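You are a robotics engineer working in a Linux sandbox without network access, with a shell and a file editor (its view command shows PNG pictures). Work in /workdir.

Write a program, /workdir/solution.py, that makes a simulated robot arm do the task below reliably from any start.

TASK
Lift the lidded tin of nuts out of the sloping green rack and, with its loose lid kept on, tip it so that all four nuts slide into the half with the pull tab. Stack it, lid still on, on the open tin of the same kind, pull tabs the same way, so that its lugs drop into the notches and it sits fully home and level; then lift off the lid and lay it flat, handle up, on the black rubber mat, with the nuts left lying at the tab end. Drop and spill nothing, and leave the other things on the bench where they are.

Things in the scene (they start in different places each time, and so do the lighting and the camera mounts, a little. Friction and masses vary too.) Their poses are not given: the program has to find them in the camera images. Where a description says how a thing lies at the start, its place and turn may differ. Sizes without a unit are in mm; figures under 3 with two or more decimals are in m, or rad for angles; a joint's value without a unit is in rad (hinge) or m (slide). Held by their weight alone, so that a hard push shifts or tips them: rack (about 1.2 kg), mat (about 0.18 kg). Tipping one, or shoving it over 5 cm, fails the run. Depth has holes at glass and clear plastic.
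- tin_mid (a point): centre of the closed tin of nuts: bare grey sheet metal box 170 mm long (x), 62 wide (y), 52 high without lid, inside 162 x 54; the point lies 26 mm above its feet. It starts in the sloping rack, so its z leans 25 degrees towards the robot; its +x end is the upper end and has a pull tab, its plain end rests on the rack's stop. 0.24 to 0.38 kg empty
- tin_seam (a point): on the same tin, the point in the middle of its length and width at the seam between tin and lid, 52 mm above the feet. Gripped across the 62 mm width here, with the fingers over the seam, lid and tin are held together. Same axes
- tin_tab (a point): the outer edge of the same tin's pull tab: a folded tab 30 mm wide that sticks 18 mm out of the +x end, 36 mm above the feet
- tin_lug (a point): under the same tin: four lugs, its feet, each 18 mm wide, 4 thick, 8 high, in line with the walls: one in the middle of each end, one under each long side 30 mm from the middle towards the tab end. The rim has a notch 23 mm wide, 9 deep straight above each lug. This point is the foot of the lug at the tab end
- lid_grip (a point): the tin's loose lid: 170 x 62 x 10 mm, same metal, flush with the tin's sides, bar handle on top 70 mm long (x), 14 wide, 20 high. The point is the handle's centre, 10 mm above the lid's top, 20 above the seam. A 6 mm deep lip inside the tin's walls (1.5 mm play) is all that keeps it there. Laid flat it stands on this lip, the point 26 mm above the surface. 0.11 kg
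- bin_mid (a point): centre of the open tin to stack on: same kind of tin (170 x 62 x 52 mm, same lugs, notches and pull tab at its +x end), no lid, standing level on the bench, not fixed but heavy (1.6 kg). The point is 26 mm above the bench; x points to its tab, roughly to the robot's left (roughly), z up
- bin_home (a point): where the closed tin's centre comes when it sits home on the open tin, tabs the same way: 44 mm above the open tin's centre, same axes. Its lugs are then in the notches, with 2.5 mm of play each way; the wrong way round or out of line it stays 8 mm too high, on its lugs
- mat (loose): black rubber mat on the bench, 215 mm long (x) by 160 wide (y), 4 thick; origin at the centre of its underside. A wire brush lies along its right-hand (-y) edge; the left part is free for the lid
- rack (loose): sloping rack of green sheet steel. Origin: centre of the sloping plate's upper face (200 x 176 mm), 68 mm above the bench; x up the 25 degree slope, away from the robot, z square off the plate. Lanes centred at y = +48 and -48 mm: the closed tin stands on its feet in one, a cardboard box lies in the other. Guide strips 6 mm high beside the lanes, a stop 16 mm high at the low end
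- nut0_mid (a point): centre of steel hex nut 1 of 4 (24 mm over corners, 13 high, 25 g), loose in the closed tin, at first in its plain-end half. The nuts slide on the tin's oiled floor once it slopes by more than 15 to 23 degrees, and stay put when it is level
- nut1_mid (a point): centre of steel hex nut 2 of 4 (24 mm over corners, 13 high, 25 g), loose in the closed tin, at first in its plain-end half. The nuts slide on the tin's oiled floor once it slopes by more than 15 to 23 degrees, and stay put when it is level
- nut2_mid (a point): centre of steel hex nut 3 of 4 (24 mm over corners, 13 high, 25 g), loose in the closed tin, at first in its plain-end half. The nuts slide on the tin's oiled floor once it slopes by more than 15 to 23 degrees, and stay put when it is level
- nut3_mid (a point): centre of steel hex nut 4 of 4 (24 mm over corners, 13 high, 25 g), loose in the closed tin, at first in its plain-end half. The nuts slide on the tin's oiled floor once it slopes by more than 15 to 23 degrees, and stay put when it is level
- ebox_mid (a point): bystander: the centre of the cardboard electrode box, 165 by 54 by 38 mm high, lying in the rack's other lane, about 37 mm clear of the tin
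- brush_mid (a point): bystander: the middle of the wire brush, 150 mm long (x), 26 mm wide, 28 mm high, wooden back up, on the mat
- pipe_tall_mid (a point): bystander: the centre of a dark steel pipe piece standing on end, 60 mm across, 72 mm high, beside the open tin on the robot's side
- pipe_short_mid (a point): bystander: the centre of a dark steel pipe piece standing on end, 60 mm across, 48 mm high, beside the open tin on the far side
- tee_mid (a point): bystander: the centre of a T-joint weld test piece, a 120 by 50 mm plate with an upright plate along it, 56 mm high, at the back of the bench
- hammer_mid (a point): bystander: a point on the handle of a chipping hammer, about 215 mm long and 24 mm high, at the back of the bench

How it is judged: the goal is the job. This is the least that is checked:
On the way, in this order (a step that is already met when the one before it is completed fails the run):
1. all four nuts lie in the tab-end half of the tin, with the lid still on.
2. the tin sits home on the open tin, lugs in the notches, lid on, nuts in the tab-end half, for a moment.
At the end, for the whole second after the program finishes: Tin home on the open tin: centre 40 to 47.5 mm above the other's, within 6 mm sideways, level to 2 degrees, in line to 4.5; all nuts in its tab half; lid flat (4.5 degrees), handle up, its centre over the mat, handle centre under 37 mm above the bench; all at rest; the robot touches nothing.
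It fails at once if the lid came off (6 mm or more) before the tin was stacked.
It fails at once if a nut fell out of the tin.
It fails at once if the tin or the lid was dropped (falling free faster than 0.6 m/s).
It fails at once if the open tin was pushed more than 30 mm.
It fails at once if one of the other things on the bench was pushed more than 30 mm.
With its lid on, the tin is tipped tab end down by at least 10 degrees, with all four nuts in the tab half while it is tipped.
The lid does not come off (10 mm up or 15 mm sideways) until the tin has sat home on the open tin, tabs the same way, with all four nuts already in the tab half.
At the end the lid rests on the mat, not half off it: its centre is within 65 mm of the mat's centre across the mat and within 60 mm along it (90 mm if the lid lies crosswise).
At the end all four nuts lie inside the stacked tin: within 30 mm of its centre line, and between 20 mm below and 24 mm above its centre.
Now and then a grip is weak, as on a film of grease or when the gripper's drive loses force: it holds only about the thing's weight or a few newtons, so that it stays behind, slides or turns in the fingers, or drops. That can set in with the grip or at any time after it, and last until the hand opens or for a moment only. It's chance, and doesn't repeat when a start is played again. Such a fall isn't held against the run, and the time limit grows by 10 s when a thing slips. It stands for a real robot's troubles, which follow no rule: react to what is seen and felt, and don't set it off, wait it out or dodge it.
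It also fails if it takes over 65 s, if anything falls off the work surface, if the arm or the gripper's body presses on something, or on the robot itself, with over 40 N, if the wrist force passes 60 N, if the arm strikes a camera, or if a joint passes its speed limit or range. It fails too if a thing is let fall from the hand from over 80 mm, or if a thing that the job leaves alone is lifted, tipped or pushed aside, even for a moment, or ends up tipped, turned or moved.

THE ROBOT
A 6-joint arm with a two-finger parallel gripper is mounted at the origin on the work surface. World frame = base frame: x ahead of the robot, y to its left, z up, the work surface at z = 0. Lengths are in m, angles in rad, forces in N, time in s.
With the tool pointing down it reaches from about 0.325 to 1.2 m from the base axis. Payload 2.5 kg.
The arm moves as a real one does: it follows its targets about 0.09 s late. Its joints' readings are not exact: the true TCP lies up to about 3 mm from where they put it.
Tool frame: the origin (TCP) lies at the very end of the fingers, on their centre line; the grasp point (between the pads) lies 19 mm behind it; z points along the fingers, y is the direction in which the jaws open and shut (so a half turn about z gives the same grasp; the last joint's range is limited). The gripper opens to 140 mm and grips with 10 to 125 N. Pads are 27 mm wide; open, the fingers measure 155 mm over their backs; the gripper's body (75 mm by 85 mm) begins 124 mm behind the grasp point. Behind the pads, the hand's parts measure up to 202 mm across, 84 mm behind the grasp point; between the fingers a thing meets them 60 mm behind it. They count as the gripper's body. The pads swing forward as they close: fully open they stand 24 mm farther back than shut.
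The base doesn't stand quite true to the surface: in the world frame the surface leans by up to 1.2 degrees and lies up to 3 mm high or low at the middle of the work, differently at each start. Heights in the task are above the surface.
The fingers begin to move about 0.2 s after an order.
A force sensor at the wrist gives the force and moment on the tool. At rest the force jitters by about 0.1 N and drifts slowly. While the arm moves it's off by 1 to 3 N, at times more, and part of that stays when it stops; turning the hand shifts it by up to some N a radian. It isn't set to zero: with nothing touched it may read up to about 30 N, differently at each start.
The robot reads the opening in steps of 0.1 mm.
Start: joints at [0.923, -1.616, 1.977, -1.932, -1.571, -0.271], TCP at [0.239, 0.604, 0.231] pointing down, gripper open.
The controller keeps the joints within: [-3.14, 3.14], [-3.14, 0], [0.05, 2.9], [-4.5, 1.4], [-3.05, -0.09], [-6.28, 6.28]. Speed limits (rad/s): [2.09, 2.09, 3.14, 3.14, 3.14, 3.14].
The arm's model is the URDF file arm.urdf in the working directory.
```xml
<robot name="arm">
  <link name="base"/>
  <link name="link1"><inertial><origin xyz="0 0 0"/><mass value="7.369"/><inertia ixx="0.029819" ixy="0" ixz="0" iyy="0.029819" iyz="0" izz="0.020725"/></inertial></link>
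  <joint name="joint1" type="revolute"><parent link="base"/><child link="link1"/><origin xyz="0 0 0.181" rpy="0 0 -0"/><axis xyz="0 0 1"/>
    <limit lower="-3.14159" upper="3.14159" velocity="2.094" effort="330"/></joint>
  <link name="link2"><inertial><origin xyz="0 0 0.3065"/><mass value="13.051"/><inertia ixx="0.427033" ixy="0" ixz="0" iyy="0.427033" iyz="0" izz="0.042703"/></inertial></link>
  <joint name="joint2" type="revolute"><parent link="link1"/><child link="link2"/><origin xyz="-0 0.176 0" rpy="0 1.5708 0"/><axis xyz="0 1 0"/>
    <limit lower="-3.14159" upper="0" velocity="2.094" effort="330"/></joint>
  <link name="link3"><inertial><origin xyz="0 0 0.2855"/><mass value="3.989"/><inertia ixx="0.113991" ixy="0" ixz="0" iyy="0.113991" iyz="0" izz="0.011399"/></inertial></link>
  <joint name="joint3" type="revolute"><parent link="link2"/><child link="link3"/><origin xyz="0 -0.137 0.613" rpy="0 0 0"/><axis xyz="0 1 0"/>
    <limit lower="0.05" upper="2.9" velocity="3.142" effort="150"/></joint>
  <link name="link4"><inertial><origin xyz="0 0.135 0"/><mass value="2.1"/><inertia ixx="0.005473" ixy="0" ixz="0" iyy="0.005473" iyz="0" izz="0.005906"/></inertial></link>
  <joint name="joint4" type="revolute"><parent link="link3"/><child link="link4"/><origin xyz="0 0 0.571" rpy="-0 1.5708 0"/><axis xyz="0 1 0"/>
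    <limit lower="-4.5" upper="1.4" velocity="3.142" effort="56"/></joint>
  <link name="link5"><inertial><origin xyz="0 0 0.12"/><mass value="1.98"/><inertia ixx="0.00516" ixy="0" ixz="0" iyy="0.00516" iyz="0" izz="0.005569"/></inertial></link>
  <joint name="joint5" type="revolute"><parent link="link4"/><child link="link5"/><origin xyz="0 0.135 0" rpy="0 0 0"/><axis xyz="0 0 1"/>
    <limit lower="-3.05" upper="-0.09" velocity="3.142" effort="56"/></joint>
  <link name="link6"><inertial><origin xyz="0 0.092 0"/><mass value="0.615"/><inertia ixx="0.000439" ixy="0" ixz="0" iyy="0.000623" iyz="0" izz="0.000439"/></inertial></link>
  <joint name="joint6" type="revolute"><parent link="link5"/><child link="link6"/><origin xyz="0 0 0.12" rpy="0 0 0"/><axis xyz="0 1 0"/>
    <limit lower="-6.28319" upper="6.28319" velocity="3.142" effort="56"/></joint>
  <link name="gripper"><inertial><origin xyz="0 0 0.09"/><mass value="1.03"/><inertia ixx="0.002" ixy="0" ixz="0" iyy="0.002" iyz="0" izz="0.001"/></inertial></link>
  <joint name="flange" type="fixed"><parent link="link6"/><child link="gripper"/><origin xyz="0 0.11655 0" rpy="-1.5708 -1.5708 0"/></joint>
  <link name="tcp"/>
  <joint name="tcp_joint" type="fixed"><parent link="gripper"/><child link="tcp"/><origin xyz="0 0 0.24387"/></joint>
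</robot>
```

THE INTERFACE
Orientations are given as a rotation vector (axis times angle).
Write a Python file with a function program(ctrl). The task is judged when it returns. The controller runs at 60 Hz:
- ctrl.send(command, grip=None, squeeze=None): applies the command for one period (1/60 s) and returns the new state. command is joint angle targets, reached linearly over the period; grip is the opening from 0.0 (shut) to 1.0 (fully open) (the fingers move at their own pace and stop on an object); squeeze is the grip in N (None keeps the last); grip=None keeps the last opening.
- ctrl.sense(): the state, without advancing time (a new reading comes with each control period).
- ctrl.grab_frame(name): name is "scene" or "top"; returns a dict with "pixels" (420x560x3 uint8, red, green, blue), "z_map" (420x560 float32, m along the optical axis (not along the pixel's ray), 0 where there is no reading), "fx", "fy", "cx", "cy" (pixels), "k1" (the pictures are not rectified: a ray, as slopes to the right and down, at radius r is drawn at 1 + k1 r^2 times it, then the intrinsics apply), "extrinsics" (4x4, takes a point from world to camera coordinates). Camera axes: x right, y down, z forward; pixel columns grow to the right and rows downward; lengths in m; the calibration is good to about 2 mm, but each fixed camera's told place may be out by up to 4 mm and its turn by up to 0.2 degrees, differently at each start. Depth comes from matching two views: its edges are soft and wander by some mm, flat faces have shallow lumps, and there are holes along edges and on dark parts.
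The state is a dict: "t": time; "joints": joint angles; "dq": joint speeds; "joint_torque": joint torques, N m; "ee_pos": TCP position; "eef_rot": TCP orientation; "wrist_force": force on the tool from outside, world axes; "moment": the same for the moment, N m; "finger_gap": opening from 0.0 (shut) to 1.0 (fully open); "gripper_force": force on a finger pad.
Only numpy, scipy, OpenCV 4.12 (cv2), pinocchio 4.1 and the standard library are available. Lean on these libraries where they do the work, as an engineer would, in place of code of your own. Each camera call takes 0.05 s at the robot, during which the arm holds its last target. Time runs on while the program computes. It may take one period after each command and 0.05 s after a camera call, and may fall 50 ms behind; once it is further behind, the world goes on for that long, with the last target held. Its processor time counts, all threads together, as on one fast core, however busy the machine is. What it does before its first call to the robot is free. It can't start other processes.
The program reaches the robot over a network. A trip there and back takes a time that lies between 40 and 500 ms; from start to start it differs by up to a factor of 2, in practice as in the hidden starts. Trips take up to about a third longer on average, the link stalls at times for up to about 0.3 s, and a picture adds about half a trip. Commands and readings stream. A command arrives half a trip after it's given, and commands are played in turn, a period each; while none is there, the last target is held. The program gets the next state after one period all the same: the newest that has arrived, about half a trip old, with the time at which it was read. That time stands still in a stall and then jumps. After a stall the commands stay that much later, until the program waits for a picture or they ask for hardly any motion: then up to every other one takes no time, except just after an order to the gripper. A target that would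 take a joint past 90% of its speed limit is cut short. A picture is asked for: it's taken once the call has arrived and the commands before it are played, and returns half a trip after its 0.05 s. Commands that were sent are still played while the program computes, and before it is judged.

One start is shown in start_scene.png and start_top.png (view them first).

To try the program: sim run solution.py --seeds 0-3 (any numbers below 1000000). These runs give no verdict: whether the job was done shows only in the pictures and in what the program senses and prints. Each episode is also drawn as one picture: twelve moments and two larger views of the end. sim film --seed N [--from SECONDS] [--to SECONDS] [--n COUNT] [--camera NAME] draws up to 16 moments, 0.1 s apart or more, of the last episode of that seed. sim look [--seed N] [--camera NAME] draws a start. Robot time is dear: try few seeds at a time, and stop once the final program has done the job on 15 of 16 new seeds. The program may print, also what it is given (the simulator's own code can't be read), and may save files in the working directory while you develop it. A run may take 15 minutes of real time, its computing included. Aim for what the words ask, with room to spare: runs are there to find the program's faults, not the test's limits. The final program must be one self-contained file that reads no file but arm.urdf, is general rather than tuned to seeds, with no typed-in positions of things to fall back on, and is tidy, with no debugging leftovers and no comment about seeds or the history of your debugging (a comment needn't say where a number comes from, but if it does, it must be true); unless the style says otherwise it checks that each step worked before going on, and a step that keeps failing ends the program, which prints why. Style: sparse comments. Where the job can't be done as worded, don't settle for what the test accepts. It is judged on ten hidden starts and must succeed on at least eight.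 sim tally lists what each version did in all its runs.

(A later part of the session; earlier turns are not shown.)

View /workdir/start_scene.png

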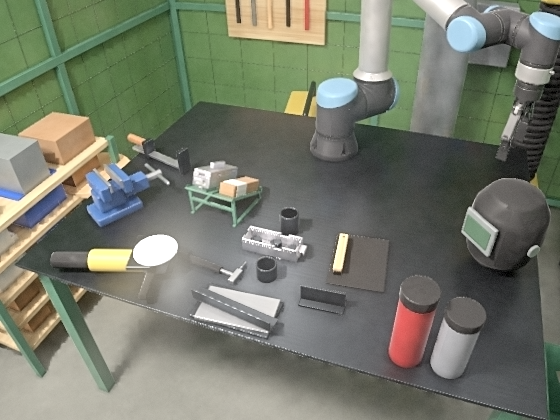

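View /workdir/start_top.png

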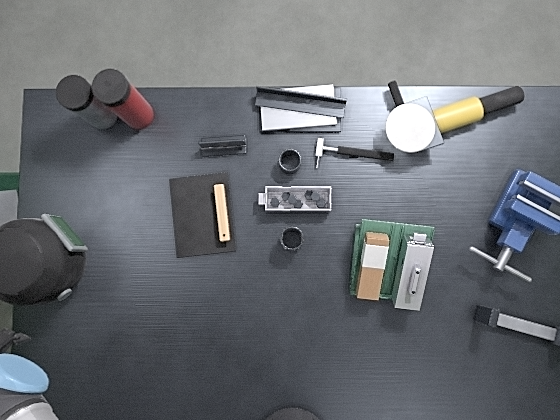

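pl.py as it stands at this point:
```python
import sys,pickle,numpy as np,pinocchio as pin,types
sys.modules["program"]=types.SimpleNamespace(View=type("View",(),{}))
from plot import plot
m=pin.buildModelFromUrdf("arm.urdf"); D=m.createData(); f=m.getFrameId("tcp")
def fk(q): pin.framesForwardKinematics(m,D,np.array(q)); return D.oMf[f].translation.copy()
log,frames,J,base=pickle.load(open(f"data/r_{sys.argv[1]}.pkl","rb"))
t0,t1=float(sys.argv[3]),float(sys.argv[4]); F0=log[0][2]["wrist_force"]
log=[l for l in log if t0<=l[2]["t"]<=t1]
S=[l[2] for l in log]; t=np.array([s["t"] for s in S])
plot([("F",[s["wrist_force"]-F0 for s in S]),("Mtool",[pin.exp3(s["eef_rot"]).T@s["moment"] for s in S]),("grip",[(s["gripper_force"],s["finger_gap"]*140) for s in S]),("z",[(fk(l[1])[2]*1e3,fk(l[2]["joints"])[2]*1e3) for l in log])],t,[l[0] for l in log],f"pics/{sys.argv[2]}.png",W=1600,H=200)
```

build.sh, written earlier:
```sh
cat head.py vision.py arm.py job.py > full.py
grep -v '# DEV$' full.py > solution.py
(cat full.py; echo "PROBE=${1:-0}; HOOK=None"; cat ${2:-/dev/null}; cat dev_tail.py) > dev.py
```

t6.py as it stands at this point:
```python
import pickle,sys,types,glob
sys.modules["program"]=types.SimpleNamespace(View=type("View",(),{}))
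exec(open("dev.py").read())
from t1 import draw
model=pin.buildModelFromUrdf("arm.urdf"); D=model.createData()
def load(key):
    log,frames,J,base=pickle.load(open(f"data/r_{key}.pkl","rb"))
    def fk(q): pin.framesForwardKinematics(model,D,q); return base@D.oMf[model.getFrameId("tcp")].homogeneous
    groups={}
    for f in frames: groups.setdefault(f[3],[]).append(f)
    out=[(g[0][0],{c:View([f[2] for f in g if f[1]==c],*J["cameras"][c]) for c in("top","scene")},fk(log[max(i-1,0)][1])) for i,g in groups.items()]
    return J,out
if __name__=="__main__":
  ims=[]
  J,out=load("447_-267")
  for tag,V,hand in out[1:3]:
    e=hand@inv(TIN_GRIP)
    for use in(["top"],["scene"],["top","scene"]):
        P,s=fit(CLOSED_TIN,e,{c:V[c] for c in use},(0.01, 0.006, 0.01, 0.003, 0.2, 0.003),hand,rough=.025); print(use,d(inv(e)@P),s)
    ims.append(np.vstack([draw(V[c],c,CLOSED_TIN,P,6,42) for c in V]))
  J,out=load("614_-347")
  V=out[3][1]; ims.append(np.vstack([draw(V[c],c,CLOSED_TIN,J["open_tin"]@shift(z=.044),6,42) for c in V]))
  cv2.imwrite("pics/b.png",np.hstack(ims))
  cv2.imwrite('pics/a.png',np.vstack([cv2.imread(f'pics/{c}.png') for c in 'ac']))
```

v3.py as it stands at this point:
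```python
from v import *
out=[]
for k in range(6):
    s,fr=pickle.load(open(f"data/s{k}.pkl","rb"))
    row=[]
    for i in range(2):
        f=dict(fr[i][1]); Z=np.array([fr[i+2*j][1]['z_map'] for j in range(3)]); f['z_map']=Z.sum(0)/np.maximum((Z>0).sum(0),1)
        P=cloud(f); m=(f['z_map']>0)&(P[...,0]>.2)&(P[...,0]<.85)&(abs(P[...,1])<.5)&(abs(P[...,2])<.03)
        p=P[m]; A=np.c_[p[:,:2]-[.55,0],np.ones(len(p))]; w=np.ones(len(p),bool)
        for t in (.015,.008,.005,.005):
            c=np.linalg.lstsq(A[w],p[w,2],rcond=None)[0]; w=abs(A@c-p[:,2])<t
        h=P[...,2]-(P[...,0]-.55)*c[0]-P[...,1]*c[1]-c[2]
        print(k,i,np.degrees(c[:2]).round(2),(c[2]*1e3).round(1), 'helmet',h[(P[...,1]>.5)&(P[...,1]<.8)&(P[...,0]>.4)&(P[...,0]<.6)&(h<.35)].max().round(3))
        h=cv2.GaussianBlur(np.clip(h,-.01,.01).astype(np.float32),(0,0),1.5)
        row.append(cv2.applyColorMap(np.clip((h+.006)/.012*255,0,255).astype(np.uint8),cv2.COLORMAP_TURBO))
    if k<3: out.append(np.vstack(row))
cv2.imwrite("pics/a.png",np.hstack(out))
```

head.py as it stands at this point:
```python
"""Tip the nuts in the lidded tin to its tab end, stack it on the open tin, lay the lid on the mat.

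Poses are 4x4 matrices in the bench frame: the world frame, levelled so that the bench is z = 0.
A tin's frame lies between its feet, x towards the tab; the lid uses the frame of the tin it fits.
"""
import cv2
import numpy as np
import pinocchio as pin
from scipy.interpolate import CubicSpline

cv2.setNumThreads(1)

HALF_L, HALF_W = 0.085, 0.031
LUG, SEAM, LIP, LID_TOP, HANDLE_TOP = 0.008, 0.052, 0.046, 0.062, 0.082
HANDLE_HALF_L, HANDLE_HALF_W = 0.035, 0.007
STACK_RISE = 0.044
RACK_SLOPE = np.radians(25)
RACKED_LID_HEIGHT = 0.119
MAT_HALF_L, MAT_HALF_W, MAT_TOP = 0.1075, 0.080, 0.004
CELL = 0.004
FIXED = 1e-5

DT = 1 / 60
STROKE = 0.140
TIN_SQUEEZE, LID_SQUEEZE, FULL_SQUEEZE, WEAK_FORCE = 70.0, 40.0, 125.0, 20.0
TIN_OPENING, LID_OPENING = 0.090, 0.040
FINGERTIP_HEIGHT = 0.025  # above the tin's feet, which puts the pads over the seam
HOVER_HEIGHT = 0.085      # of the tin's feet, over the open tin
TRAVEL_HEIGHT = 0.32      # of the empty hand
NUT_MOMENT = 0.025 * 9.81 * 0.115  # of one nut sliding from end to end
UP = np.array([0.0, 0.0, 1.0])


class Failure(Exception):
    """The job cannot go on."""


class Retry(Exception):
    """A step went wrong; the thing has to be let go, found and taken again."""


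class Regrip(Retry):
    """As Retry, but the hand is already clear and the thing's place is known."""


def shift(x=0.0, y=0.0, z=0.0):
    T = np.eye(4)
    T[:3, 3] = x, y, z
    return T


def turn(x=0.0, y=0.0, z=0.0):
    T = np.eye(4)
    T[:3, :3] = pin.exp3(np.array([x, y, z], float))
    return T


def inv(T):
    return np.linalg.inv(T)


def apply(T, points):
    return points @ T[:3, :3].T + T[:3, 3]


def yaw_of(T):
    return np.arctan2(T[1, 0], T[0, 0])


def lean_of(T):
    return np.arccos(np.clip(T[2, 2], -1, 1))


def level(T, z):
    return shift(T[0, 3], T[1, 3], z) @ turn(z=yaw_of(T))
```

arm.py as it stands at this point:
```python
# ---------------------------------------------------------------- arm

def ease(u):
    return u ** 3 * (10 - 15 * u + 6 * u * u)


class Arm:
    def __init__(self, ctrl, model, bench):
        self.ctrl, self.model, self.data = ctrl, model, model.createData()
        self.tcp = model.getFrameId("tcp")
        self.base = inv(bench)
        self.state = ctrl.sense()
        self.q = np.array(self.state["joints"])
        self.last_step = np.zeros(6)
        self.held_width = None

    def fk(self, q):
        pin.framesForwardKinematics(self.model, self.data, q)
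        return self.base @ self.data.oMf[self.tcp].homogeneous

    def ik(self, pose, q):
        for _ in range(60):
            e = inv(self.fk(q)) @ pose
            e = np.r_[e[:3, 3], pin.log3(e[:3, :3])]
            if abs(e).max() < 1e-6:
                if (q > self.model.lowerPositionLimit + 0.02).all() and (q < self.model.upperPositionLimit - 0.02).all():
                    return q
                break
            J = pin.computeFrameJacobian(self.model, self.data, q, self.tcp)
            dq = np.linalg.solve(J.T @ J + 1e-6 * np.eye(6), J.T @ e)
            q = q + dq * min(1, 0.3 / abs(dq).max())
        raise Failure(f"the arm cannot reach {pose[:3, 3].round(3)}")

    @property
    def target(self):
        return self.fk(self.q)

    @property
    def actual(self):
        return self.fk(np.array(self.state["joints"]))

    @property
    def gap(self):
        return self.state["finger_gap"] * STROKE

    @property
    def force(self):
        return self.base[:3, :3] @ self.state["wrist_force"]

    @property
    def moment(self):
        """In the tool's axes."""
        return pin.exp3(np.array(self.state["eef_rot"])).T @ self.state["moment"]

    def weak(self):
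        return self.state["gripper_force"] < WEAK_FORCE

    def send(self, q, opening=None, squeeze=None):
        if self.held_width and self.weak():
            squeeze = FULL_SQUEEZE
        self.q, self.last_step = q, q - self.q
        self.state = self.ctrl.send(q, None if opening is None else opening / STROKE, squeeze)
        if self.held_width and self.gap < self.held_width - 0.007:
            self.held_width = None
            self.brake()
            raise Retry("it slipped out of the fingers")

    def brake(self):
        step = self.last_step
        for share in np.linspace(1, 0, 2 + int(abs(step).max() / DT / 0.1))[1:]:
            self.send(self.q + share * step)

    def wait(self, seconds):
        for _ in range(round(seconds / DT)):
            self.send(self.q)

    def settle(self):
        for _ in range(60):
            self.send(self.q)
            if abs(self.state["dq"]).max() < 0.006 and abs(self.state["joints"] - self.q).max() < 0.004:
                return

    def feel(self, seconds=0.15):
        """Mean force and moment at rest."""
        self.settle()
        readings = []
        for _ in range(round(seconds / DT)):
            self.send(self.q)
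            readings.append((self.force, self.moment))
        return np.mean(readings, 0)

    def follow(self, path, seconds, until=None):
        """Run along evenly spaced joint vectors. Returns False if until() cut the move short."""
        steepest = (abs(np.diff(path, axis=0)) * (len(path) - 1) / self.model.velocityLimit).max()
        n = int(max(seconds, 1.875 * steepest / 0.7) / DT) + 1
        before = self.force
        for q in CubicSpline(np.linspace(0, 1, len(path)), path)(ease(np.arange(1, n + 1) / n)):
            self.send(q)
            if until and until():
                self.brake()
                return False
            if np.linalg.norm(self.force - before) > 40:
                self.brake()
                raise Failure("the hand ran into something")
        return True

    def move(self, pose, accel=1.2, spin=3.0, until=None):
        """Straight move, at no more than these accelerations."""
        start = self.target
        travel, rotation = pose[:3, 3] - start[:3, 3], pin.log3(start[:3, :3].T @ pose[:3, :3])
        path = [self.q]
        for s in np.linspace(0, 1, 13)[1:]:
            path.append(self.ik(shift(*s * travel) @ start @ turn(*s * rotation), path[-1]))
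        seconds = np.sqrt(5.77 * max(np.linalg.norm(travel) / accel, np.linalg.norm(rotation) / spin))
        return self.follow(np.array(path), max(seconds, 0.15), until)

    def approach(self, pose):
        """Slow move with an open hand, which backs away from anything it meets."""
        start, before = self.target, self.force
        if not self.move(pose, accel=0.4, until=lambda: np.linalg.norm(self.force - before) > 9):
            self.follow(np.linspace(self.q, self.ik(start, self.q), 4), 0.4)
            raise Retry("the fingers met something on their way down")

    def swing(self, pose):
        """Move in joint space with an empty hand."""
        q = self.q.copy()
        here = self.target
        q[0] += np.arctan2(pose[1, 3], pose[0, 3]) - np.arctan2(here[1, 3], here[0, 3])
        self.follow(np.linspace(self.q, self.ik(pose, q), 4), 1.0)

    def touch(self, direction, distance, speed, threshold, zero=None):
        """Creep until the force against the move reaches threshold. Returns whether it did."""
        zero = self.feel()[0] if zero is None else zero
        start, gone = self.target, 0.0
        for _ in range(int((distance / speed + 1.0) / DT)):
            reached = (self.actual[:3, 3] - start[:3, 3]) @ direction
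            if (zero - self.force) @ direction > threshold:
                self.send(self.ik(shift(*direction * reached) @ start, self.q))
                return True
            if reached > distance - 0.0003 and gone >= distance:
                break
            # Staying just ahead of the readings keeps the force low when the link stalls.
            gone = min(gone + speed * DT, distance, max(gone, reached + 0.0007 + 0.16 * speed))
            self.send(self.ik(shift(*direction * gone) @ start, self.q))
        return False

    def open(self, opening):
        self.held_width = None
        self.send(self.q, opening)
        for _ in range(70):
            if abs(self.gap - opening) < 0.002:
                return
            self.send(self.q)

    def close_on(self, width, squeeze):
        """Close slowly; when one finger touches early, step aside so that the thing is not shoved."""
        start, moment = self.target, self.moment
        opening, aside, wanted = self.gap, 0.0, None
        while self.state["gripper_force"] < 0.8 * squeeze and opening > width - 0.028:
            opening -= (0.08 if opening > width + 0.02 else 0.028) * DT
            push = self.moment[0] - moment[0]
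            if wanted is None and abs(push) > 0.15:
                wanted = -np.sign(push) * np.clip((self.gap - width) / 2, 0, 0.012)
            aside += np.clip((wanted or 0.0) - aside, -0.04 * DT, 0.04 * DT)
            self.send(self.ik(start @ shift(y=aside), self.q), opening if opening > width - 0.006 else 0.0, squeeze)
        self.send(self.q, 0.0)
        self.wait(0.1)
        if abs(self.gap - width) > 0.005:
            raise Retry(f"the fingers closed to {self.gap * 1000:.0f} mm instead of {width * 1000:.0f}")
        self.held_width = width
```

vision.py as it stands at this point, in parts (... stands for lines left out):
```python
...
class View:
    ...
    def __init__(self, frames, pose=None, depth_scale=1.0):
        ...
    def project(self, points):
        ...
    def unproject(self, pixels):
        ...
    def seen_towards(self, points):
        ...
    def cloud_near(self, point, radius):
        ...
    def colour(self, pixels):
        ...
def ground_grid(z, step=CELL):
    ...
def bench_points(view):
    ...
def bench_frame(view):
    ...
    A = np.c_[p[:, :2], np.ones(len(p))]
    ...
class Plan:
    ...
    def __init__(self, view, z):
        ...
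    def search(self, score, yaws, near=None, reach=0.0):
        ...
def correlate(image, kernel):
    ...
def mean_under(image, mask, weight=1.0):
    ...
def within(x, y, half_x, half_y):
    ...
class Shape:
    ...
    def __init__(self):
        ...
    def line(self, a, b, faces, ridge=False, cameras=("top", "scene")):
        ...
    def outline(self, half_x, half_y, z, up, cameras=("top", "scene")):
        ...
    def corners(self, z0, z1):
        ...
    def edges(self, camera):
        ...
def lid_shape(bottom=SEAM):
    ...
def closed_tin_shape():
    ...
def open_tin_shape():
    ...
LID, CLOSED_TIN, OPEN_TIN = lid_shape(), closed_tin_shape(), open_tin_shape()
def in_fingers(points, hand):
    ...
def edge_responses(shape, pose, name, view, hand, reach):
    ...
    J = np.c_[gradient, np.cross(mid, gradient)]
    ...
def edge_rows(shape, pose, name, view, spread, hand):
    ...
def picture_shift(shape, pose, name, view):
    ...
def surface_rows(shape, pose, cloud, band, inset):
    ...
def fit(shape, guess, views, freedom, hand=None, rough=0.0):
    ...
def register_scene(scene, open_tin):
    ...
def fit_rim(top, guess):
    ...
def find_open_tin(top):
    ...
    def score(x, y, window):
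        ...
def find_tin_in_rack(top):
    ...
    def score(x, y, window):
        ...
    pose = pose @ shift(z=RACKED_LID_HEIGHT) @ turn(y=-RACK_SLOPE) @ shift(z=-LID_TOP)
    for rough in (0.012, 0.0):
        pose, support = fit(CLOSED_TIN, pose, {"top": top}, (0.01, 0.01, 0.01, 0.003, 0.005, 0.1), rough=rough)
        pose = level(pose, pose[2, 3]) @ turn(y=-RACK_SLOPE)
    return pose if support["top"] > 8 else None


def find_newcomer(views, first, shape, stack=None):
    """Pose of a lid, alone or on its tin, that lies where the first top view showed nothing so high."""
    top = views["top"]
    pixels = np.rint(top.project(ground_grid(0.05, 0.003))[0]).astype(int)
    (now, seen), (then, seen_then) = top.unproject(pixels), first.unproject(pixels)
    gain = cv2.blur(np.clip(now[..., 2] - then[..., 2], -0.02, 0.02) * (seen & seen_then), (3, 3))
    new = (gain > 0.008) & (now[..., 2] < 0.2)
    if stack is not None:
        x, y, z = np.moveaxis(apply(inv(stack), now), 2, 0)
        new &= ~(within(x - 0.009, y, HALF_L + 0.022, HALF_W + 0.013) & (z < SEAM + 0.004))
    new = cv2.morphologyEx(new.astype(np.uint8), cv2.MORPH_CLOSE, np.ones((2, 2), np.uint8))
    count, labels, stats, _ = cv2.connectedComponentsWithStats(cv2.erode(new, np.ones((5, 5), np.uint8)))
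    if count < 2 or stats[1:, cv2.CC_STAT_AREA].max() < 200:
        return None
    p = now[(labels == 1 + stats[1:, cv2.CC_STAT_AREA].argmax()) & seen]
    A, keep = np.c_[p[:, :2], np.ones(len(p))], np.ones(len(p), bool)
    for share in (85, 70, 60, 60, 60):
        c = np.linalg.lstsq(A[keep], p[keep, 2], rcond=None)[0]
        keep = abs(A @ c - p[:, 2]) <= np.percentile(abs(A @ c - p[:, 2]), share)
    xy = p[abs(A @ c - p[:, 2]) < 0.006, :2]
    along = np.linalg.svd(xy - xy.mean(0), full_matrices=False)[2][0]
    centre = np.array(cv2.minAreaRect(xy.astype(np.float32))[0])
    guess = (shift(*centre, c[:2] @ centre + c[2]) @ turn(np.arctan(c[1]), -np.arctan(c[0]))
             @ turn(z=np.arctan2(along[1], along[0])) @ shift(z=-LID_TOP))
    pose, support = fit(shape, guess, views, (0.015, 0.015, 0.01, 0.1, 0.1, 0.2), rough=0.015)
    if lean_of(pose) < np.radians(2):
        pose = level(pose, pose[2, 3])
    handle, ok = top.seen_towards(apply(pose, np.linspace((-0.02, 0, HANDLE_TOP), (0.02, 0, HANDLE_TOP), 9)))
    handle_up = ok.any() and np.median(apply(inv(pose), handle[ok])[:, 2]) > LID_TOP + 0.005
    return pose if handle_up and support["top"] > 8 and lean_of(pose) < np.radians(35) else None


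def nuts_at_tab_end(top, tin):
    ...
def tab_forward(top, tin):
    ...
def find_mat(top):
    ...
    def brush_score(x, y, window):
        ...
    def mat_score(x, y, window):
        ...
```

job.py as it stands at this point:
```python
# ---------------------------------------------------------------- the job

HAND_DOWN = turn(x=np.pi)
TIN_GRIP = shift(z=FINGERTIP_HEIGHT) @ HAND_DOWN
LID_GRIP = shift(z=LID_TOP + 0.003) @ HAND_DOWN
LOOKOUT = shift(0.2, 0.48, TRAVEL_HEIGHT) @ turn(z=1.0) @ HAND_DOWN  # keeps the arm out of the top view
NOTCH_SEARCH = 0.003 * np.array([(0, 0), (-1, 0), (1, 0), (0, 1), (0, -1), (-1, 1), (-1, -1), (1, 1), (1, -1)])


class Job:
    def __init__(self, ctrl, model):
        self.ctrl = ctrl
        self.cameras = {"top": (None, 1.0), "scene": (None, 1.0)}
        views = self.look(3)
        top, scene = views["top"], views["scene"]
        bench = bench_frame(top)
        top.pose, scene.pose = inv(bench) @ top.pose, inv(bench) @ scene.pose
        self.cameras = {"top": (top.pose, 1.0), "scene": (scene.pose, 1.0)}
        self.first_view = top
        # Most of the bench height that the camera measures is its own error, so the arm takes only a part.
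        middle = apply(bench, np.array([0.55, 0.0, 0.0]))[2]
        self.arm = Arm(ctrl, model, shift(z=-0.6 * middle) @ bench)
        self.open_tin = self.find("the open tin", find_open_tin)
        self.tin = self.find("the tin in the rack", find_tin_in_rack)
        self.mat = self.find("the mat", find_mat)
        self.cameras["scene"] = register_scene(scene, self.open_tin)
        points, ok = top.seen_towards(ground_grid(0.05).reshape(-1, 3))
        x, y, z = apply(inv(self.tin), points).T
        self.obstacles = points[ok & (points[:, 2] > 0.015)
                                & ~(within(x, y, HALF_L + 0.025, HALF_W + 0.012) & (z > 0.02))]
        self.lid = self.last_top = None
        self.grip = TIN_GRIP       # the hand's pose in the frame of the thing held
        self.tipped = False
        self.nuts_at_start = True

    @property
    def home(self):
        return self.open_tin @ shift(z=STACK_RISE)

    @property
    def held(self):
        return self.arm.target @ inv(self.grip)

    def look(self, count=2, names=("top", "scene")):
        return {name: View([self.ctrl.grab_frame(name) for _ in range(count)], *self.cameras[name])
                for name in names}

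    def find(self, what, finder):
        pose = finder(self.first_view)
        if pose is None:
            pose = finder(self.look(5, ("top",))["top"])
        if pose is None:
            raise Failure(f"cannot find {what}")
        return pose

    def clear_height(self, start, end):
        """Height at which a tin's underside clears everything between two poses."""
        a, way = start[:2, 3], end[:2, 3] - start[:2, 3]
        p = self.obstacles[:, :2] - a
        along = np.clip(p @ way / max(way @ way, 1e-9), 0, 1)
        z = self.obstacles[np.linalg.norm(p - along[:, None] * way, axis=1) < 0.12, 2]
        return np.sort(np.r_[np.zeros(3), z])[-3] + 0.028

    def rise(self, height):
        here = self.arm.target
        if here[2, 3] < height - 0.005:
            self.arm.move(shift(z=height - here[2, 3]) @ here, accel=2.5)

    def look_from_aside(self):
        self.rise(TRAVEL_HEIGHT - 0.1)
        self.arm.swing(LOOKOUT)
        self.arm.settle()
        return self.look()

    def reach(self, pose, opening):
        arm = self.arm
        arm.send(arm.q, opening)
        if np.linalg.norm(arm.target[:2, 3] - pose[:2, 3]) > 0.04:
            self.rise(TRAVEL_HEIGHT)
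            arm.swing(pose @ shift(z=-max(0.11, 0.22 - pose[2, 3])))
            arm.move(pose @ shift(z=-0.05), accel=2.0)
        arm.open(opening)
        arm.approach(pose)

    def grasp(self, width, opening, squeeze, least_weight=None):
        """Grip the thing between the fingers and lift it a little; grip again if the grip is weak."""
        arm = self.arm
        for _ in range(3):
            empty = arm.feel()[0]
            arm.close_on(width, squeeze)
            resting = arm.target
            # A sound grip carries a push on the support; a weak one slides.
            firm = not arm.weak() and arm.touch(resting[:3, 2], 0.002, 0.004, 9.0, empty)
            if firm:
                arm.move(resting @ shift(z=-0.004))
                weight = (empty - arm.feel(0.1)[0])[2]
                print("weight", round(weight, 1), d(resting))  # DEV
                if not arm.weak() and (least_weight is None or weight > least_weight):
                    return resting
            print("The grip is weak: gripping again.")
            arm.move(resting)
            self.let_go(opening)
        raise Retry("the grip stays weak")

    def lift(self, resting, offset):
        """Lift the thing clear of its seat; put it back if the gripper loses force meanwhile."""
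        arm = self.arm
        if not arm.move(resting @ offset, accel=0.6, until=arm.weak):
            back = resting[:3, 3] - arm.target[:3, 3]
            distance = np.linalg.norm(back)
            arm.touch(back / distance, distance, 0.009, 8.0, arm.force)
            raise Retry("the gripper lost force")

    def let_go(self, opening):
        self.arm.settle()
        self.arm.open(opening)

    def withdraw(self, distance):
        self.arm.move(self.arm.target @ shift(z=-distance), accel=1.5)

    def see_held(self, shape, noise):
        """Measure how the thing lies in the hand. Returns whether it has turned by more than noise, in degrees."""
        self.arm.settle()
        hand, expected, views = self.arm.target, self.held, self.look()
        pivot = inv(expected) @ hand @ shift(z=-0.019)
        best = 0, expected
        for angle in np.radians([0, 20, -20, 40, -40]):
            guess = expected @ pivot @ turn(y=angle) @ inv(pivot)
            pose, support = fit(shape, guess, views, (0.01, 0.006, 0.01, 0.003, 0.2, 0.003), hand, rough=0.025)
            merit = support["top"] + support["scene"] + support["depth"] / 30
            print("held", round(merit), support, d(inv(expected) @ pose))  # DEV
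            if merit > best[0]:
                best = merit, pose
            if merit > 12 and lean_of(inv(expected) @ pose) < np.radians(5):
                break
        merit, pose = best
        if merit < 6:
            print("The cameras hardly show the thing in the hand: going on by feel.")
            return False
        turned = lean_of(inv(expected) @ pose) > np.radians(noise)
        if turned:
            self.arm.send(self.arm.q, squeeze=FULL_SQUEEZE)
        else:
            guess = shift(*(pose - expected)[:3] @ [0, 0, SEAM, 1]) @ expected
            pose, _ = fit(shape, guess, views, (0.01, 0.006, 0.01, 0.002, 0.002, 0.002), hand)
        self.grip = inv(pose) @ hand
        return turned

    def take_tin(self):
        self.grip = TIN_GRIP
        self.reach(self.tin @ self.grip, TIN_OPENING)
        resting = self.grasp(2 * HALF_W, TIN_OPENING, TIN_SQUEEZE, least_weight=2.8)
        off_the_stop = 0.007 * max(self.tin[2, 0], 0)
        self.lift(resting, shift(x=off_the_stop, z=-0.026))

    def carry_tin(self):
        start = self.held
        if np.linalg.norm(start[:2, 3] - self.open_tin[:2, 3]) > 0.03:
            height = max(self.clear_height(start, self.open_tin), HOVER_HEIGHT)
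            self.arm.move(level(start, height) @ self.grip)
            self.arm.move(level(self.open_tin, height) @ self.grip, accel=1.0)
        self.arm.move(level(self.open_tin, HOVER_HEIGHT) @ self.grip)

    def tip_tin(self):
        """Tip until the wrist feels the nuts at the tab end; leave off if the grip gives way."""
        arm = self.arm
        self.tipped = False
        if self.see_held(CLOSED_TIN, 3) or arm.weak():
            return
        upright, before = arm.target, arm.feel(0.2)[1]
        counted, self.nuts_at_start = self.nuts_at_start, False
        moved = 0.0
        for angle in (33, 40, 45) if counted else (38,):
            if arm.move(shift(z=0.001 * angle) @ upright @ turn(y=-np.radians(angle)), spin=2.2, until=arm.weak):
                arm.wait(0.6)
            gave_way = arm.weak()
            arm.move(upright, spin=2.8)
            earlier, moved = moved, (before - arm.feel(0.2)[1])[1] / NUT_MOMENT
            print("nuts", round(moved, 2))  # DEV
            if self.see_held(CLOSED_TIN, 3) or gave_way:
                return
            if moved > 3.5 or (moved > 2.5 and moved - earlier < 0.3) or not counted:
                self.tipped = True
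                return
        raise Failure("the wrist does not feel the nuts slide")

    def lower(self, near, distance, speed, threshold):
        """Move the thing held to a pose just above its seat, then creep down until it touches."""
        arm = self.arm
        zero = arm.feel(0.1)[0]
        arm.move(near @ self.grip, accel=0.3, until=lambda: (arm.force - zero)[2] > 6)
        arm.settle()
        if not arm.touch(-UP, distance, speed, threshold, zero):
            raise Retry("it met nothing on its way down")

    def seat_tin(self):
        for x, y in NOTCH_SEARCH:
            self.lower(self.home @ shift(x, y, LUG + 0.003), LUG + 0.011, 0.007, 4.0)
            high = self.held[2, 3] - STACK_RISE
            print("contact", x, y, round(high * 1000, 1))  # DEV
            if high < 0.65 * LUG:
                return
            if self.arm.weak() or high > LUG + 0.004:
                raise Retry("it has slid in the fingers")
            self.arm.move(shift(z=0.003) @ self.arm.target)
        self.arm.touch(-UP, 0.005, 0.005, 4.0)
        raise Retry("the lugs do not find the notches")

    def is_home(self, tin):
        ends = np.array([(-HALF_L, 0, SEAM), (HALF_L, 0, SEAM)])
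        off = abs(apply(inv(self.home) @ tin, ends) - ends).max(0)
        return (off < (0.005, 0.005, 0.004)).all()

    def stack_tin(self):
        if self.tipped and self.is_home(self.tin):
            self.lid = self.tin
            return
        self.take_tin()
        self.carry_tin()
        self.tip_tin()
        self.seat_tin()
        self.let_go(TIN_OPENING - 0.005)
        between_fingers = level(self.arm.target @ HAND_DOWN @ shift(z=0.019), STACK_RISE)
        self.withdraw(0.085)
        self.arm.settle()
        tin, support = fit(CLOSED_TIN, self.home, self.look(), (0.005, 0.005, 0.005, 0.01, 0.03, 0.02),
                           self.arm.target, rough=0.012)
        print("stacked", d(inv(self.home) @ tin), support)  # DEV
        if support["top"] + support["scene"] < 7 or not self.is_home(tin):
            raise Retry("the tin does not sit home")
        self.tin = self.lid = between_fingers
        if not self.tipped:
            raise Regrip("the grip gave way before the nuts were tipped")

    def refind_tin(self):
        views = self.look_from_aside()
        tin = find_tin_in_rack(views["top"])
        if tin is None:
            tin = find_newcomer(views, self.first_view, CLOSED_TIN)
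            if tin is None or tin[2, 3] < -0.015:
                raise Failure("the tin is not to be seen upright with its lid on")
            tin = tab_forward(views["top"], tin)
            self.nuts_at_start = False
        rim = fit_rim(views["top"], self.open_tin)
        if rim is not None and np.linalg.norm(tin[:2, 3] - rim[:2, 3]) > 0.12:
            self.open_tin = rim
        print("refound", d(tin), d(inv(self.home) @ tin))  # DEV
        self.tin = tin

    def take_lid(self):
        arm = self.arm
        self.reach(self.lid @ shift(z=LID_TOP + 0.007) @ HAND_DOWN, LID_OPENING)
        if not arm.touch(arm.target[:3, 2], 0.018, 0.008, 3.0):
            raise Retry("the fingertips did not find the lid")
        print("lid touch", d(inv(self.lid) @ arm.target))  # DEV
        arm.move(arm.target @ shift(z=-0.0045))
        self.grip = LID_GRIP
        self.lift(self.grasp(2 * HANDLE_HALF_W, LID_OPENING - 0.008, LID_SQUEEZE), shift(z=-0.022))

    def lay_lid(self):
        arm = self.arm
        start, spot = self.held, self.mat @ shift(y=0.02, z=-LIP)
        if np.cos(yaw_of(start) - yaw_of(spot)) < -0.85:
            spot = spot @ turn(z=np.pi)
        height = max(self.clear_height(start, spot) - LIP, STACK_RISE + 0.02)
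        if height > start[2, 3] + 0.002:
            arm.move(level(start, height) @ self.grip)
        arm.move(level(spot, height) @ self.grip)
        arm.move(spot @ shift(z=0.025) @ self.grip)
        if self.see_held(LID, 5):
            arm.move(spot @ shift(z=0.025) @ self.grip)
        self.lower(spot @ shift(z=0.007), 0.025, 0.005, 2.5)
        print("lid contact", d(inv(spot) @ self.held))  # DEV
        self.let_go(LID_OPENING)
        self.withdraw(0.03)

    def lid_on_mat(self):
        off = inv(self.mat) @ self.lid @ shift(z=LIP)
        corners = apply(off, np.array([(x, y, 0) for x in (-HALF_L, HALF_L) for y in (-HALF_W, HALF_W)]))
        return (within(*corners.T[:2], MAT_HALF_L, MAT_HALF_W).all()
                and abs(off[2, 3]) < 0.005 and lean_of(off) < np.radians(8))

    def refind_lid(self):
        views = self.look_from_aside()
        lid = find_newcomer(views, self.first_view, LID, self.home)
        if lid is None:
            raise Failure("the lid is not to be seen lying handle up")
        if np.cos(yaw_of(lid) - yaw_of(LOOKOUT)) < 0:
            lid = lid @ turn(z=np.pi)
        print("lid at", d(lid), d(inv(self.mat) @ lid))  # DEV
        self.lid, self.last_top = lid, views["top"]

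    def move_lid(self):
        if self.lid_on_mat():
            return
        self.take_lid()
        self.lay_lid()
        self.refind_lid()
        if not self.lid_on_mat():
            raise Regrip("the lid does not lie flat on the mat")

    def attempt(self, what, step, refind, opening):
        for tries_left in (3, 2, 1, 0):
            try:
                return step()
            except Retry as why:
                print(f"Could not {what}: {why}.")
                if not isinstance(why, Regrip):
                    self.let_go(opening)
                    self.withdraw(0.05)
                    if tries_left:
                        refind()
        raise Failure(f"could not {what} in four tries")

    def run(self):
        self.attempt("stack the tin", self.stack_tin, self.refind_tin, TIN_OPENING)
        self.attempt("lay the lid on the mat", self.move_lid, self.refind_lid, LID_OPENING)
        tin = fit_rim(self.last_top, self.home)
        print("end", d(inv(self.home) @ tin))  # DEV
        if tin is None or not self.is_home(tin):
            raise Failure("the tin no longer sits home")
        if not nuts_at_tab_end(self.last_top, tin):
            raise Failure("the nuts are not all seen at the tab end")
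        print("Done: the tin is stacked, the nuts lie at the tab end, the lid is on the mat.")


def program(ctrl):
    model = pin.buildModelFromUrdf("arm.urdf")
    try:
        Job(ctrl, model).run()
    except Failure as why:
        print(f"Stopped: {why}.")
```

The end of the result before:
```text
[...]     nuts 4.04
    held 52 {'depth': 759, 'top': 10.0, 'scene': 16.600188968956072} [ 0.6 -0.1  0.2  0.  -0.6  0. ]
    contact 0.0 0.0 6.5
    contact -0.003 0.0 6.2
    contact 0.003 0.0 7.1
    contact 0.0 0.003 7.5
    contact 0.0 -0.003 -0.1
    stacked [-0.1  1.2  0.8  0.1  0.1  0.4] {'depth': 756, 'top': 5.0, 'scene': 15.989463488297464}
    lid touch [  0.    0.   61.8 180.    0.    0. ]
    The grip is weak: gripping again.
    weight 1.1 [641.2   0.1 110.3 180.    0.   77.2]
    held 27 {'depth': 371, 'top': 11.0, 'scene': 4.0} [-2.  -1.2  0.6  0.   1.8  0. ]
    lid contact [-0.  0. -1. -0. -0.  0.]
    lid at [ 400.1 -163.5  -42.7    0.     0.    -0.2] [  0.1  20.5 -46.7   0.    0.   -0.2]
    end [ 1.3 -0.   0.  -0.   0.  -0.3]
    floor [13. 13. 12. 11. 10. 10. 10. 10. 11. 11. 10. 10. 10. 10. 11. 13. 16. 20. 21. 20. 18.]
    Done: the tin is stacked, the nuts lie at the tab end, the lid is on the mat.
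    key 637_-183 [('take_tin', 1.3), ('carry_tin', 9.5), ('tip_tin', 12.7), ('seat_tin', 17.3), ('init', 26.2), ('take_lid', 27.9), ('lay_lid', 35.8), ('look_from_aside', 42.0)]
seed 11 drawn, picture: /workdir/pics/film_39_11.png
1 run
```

```bash
cd /workdir; sed -i 's/; n=\[0\]/; NN=[0]/; s/    n\[0\]+=1/    NN[0]+=1/; s/if n\[0\] in/if NN[0] in/' fb.py; sim run fb.py --seeds 10; python pl.py 447_-267 a 32 39; python pl.py 637_-183 b 4 10;python pl.py 637_-183 c 29 36; python -c "
import cv2,numpy as np
I=[cv2.imread(f'pics/{c}.png') for c in 'abc']
cv2.imwrite('pics/a.png',np.vstack([np.vstack([i[:200],i[400:600]]) for i in I]))"
```

View /workdir/pics/a.png

```text
seed 10: ran (62.23 s, 1.4 s of it while the program computed)
  peaks (forces smoothed over 0.04 s; joint_speed as a share of its limit): {'wrist_N': 15.29, 'joint_speed': 0.7}
  printed:
    weight 4.1 [ 594.8  -62.6   84.1 -180.   -25.   -11.6]
    INJECT weak take_tin 7.6
    Could not stack the tin: the gripper lost force.
    refound [605.3 -66.9  61.6   0.  -25.  -11.9] [ 149.8 -210.6   17.6   -0.   -25.  -130.6]
    weight 4.0 [ 595.3  -62.9   84.2 -180.   -25.   -11.9]
    held 58 {'depth': 898, 'top': 7.0, 'scene': 21.32290835427833} [ 4.5  2.4 -0.6  0.  -0.6  0. ]
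    nuts 3.91
    held 59 {'depth': 910, 'top': 9.0, 'scene': 19.529008058874474} [-0.   0.1 -0.3  0.  -0.7 -0. ]
    contact 0.0 0.0 0.3
    stacked [ 1.3 -0.1  0.2 -0.  -0.1 -0.3] {'depth': 981, 'top': 11.0, 'scene': 18.538208651965558}
    lid touch [  0.    0.   64.6 180.    0.   -0. ]
    weight 1.1 [ 495.9 -300.9  113.1  180.     0.   118.6]
    INJECT weak take_lid 37.6
    Could not lay the lid on the mat: the gripper lost force.
    lid at [ 493.6 -299.7   43.9    0.     0.   118.3] [ -80.7 -492.6   39.9    0.     0.   121.3]
    lid touch [  0.    0.   64.6 180.    0.   -0. ]
    weight 1.2 [ 494.9 -299.   113.1  180.     0.   118.3]
    held 17 {'depth': 275, 'top': 8.0, 'scene': 0.0} [-5.5 -4.  -0.8  0.   5.2 -0. ]
    held 7 {'depth': 22, 'top': 5.3460647938904735, 'scene': 1.0842770556856876} [ 21.3  -2.    4.8   0.  -20.9  -0. ]
    held 17 {'depth': 267, 'top': 8.0, 'scene': 0.08644806939037449} [-7.8 -4.1  2.4  0.   7.9 -0. ]
    held 7 {'depth': 34, 'top': 3.5545747600465774, 'scene': 2.0} [ 43.   -2.2  30.8   0.  -37.6  -0. ]
    held 11 {'depth': 122, 'top': 6.665969825103557, 'scene': 0.19965639849302108} [  2.  -10.4  13.2  -0.   33.4  -0. ]
    lid contact [-0. -0.  9.  0. -0.  0.]
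    lid at [602.4 210.1 -42.    0.    0.   -3.5] [  1.3  22.2 -46.    0.    0.   -0.5]
    end [-0.3 -1.3 -0.   0.  -0.  -0.4]
    floor [13. 13. 12. 12. 11. 11. 11. 11. 11. 11. 12. 12. 12. 12. 12. 15. 19. 22. 22. 21. 22.]
    Done: the tin is stacked, the nuts lie at the tab end, the lid is on the mat.
    key 492_188 [('take_tin', 1.4), ('init', 10.3), ('look_from_aside', 11.3), ('take_tin', 14.3), ('carry_tin', 19.9), ('tip_tin', 23.8), ('seat_tin', 28.4), ('init', 31.0), ('take_lid', 32.7), ('init', 40.0), ('look_from_aside', 40.9), ('take_lid', 44.2), ('lay_lid', 51.6), ('look_from_aside', 58.5)]
seed 10 drawn, picture: /workdir/pics/film_40_10.png
1 run
```

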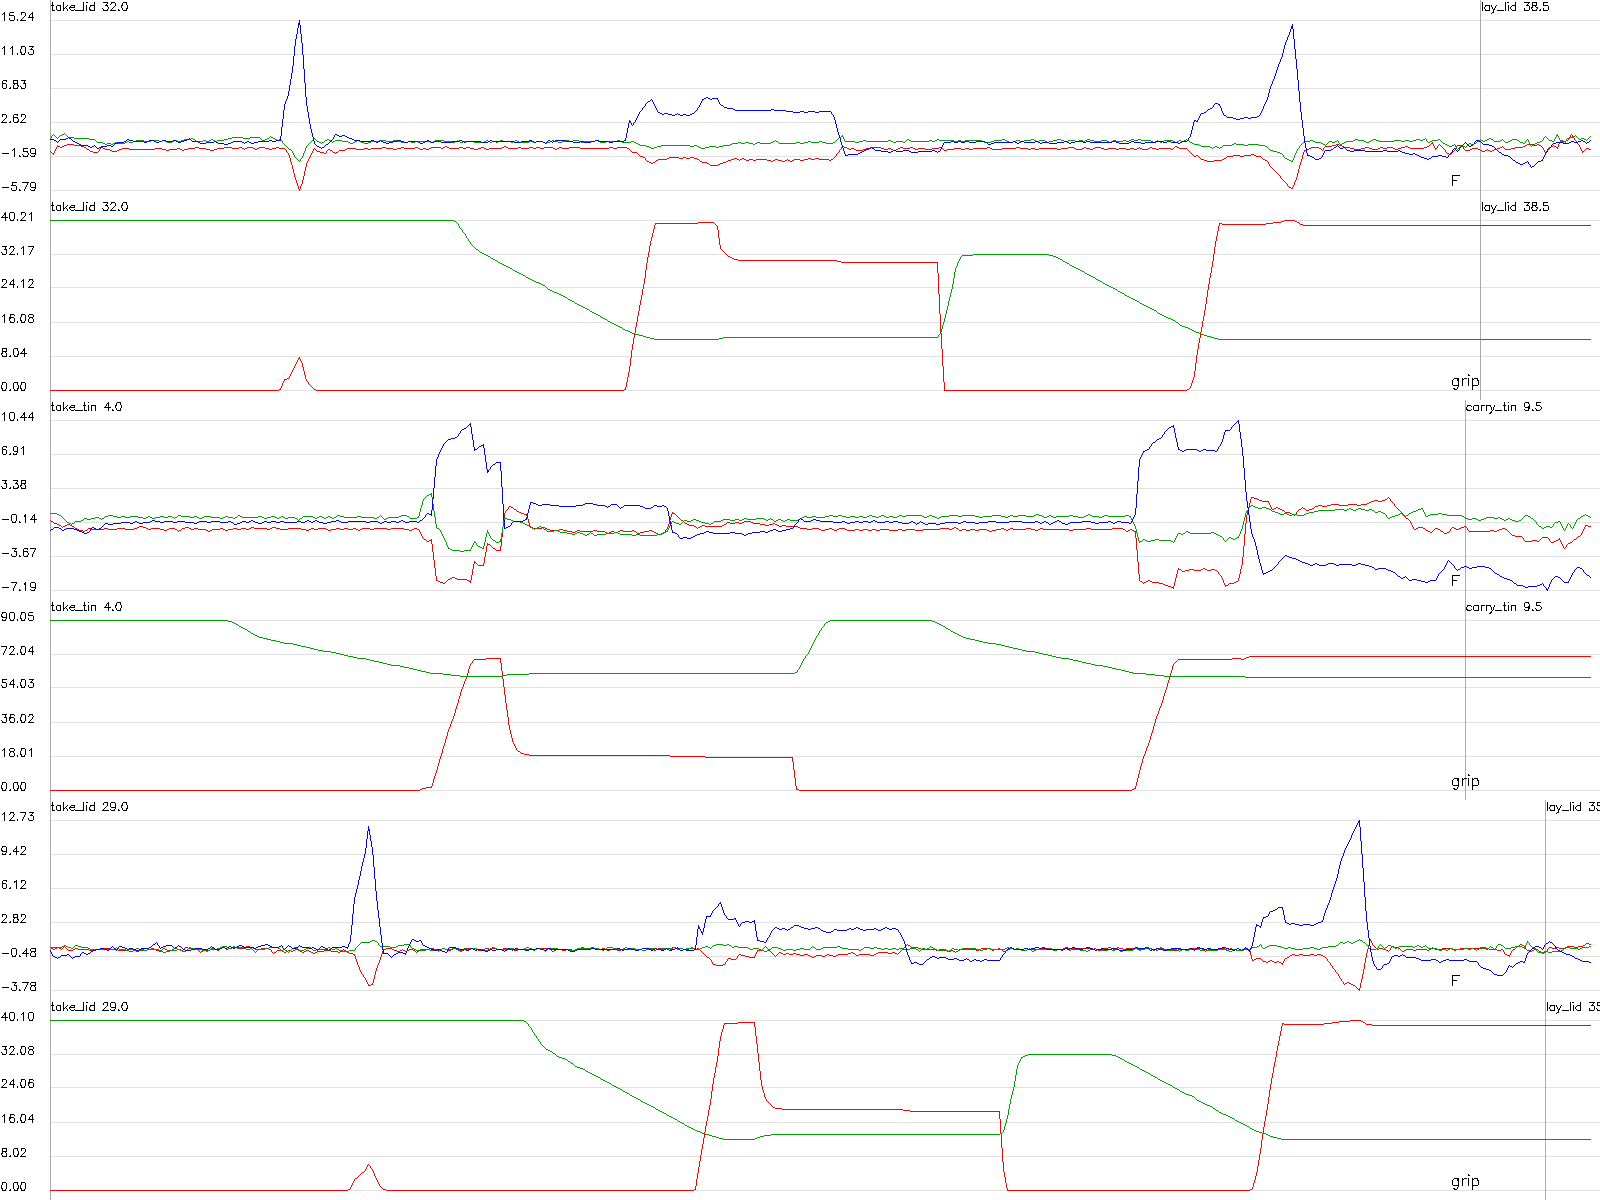

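```bash
cd /workdir; python - <<'E'
def rep(a,b):
    global s
    assert a in s,a
    s=s.replace(a,b)
s=open("head.py").read()
rep("TIN_SQUEEZE, LID_SQUEEZE, FULL_SQUEEZE, WEAK_FORCE = 70.0, 40.0, 125.0, 20.0","TIN_SQUEEZE, LID_SQUEEZE = 70.0, 40.0")
open("head.py","w").write(s)
s=open("arm.py").read()
rep('''        if self.held_width and self.weak():
            squeeze = FULL_SQUEEZE
''','')
rep("< WEAK_FORCE","< 0.87 * self.squeeze")
rep("        self.held_width = None\n\n    def fk","        self.held_width = None\n        self.squeeze = 0.0\n\n    def fk")
rep("        start, moment = self.target, self.moment\n","        self.squeeze = squeeze\n        start, moment = self.target, self.moment\n")
rep('''while self.state["gripper_force"] < 0.8 * squeeze and opening > width - 0.028:''','''while self.weak() and opening > width - 0.028:''')
open("arm.py","w").write(s)
s=open("vision.py").read()
rep('''def find_newcomer(''','''def find_in_hand(views, shape, expected, hand):
    """Pose of the thing held, or None, and whether it has turned about the line between the pads."""
    def merit(result):
        return result[1]["top"] + result[1]["scene"] + result[1]["depth"] / 30

    def fitted(angle, pitch):
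        guess = expected @ pivot @ turn(y=np.radians(angle)) @ inv(pivot)
        return fit(shape, guess, views, (0.01, 0.006, 0.01, 0.002, pitch, 0.002), hand, rough=0.025)

    pivot = inv(expected) @ hand @ shift(z=-PAD_MIDDLE)
    straight, free = fitted(0, 0.002), fitted(0, 0.2)
    if merit(free) < 25 or lean_of(inv(expected) @ free[0]) > np.radians(5):
        free = max([free] + [fitted(angle, 0.2) for angle in (-40, -20, 20, 40)], key=merit)
    turned = lean_of(inv(expected) @ free[0]) > np.radians(3) and merit(free) > 1.1 * merit(straight) + 3
    best = free if turned else straight
    print("held", round(merit(straight)), round(merit(free)), turned, best[1], d(inv(expected) @ best[0]))  # DEV
    return (best[0], turned) if merit(best) > 6 else (None, False)


def find_newcomer(''')
open("vision.py","w").write(s)
s=open("job.py").read()
a=s.index("    def see_held"); b=s.index("    def take_tin")
s=s[:a]+'''    def see_held(self, shape):
        """Measure how the thing lies in the hand, as the cameras see it here. Returns whether it has turned."""
        self.arm.settle()
        pose, turned = find_in_hand(self.look(), shape, self.held, self.arm.target)
        if pose is None:
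            print("The cameras hardly show the thing in the hand: going on by feel.")
        else:
            self.grip = inv(pose) @ self.arm.target
        return turned

'''+s[b:]
rep("CLOSED_TIN, 3)","CLOSED_TIN)"); rep("(LID, 5)","(LID)")
rep("level(self.arm.target @ HAND_DOWN @ shift(z=0.019), STACK_RISE)","level(self.arm.target @ shift(z=-PAD_MIDDLE), STACK_RISE)")
open("job.py","w").write(s)
s=open("head.py").read()
rep("STROKE = 0.140\n","STROKE, PAD_MIDDLE = 0.140, 0.019\n")
open("head.py","w").write(s)
E
sh build.sh; cat > t8.py <<'E'
from t6 import *
for key in ("492_188","637_-183","447_-267","578_304"):
    J,out=load(key)
    for tag,V,hand in [[o for o in out if o[0]==t][-1] for t in("tip_tin","lay_lid")]:
        sh,G=(CLOSED_TIN,TIN_GRIP) if tag=="tip_tin" else (LID,LID_GRIP)
        for a,dz in ((0,0),(4,0),(-10,.008),(25,.015)):
            print(key,tag,a,end=" "); e=hand@shift(z=-.019)@turn(y=np.radians(a))@shift(z=.019-dz)@inv(G)
            find_in_hand(V,sh,e,hand)
E
python t8.py | cut -c1-190
```

```text
492_188 tip_tin 0 held 60 59 False {'depth': 911, 'top': 8.0, 'scene': 21.411088997302336} [ 3.3  2.4 -0.   0.  -0.   0. ]
492_188 tip_tin 4 held 52 59 False {'depth': 823, 'top': 9.64464493177966, 'scene': 15.130098979190219} [ 3.3  2.6 -4.   0.   0.  -0. ]
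492_188 tip_tin -10 held 42 59 True {'depth': 916, 'top': 9.0, 'scene': 19.53080679077793} [ 11.3   2.4  -7.2   0.  -10.8  -0. ]
492_188 tip_tin 25 held 16 60 True {'depth': 914, 'top': 10.0, 'scene': 19.533136861652693} [-15.7   2.4 -12.8   0.   24.1  -0. ]
492_188 lay_lid 0 held 19 17 False {'depth': 324, 'top': 8.0, 'scene': 0.0} [-0.5 -4.  -6.7  0.   0.  -0. ]
492_188 lay_lid 4 held 11 19 True {'depth': 313, 'top': 8.0, 'scene': 0.06871435861501088} [-8.8 -4.  -3.8  0.   6.1 -0. ]
492_188 lay_lid -10 held 17 17 False {'depth': 260, 'top': 8.0, 'scene': 0.09842982077783932} [ 4.4 -4.2 -3.3  0.  -0.   0. ]
492_188 lay_lid 25 held 7 17 True {'depth': 254, 'top': 8.0, 'scene': 0.10898336012988571} [-41.8  -4.3   1.    0.   34.5   0. ]
637_-183 tip_tin 0 held 52 51 False {'depth': 756, 'top': 10.0, 'scene': 17.22871429830895} [ 2.   5.8 -4.2  0.  -0.   0. ]
637_-183 tip_tin 4 held 40 51 True {'depth': 760, 'top': 10.0, 'scene': 15.6050128402092} [-0.6  5.6 -4.   0.   3.3 -0. ]
637_-183 tip_tin -10 held 35 38 False {'depth': 660, 'top': 4.587335229813429, 'scene': 8.075649211179115} [10.7  5.1  1.1  0.  -0.  -0. ]
637_-183 tip_tin 25 held 22 27 True {'depth': 429, 'top': 1.0, 'scene': 11.854814122922159} [0.2 5.7 2.6 0.  4.7 0. ]
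637_-183 lay_lid 0 held 24 27 False {'depth': 394, 'top': 11.0, 'scene': 0.0} [-0.1 -1.2 -1.3  0.  -0.   0. ]
637_-183 lay_lid 4 held 24 27 False {'depth': 359, 'top': 11.0, 'scene': 1.0} [-1.9 -1.2 -5.2  0.   0.   0. ]
637_-183 lay_lid -10 held 23 27 False {'depth': 313, 'top': 11.0, 'scene': 2.0} [ 3.5 -0.9  1.8  0.  -0.  -0. ]
637_-183 lay_lid 25 held 12 27 True {'depth': 366, 'top': 11.0, 'scene': 4.0} [-37.1  -1.2  -5.6  -0.   26.9   0. ]
447_-267 tip_tin 0 held 67 70 False {'depth': 1073, 'top': 12.0, 'scene': 19.607759080593436} [ 1.5  3.3 -0.2  0.  -0.   0. ]
447_-267 tip_tin 4 held 55 70 True {'depth': 1077, 'top': 12.0, 'scene': 22.141094421050482} [-1.   3.3  0.1  0.   3.5  0. ]
447_-267 tip_tin -10 held 46 70 True {'depth': 1074, 'top': 12.0, 'scene': 22.18317731443567} [  9.7   3.3  -6.7   0.  -10.6   0. ]
447_-267 tip_tin 25 held 38 70 True {'depth': 1075, 'top': 12.0, 'scene': 22.184507610704497} [-16.6   3.3 -11.6   0.   24.4   0. ]
447_-267 lay_lid 0 held 32 32 False {'depth': 406, 'top': 11.0, 'scene': 7.0} [ 1.9 -2.4 -3.7 -0.   0.  -0. ]
447_-267 lay_lid 4 held 26 32 False {'depth': 360, 'top': 11.0, 'scene': 3.3572983682274185} [-0.2 -2.5 -7.8  0.   0.   0. ]
447_-267 lay_lid -10 held 27 29 False {'depth': 354, 'top': 11.0, 'scene': 4.0} [ 6.2 -2.3 -0.6 -0.  -0.  -0. ]
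447_-267 lay_lid 25 held 12 27 True {'depth': 358, 'top': 11.0, 'scene': 4.0} [-38.1  -2.3  -1.8  -0.   31.8  -0. ]
578_304 tip_tin 0 held 59 59 False {'depth': 822, 'top': 5.0, 'scene': 26.620728377182974} [-2.2 -3.3 -0.6  0.  -0.  -0. ]
578_304 tip_tin 4 held 46 59 True {'depth': 824, 'top': 5.0, 'scene': 26.78384922701103} [-5.1 -3.3 -0.4  0.   3.7 -0. ]
578_304 tip_tin -10 held 34 59 True {'depth': 825, 'top': 5.0, 'scene': 26.774485946945784} [  5.8  -3.3  -8.3   0.  -10.4  -0. ]
578_304 tip_tin 25 held 17 59 True {'depth': 825, 'top': 5.0, 'scene': 26.766918297047432} [-20.7  -3.3 -10.5   0.   24.7  -0. ]
578_304 lay_lid 0 held 27 28 False {'depth': 417, 'top': 9.0, 'scene': 4.0} [ 0.9 -2.2 -2.5  0.   0.  -0. ]
578_304 lay_lid 4 held 27 28 False {'depth': 383, 'top': 9.0, 'scene': 5.0} [-1.3 -2.1 -6.7  0.   0.  -0. ]
578_304 lay_lid -10 held 25 28 False {'depth': 399, 'top': 8.0, 'scene': 4.0} [ 5.4 -2.4  0.6  0.  -0.   0. ]
578_304 lay_lid 25 held 8 28 True {'depth': 422, 'top': 9.0, 'scene': 5.0} [-36.4  -2.2  -7.9   0.   26.4  -0. ]
```

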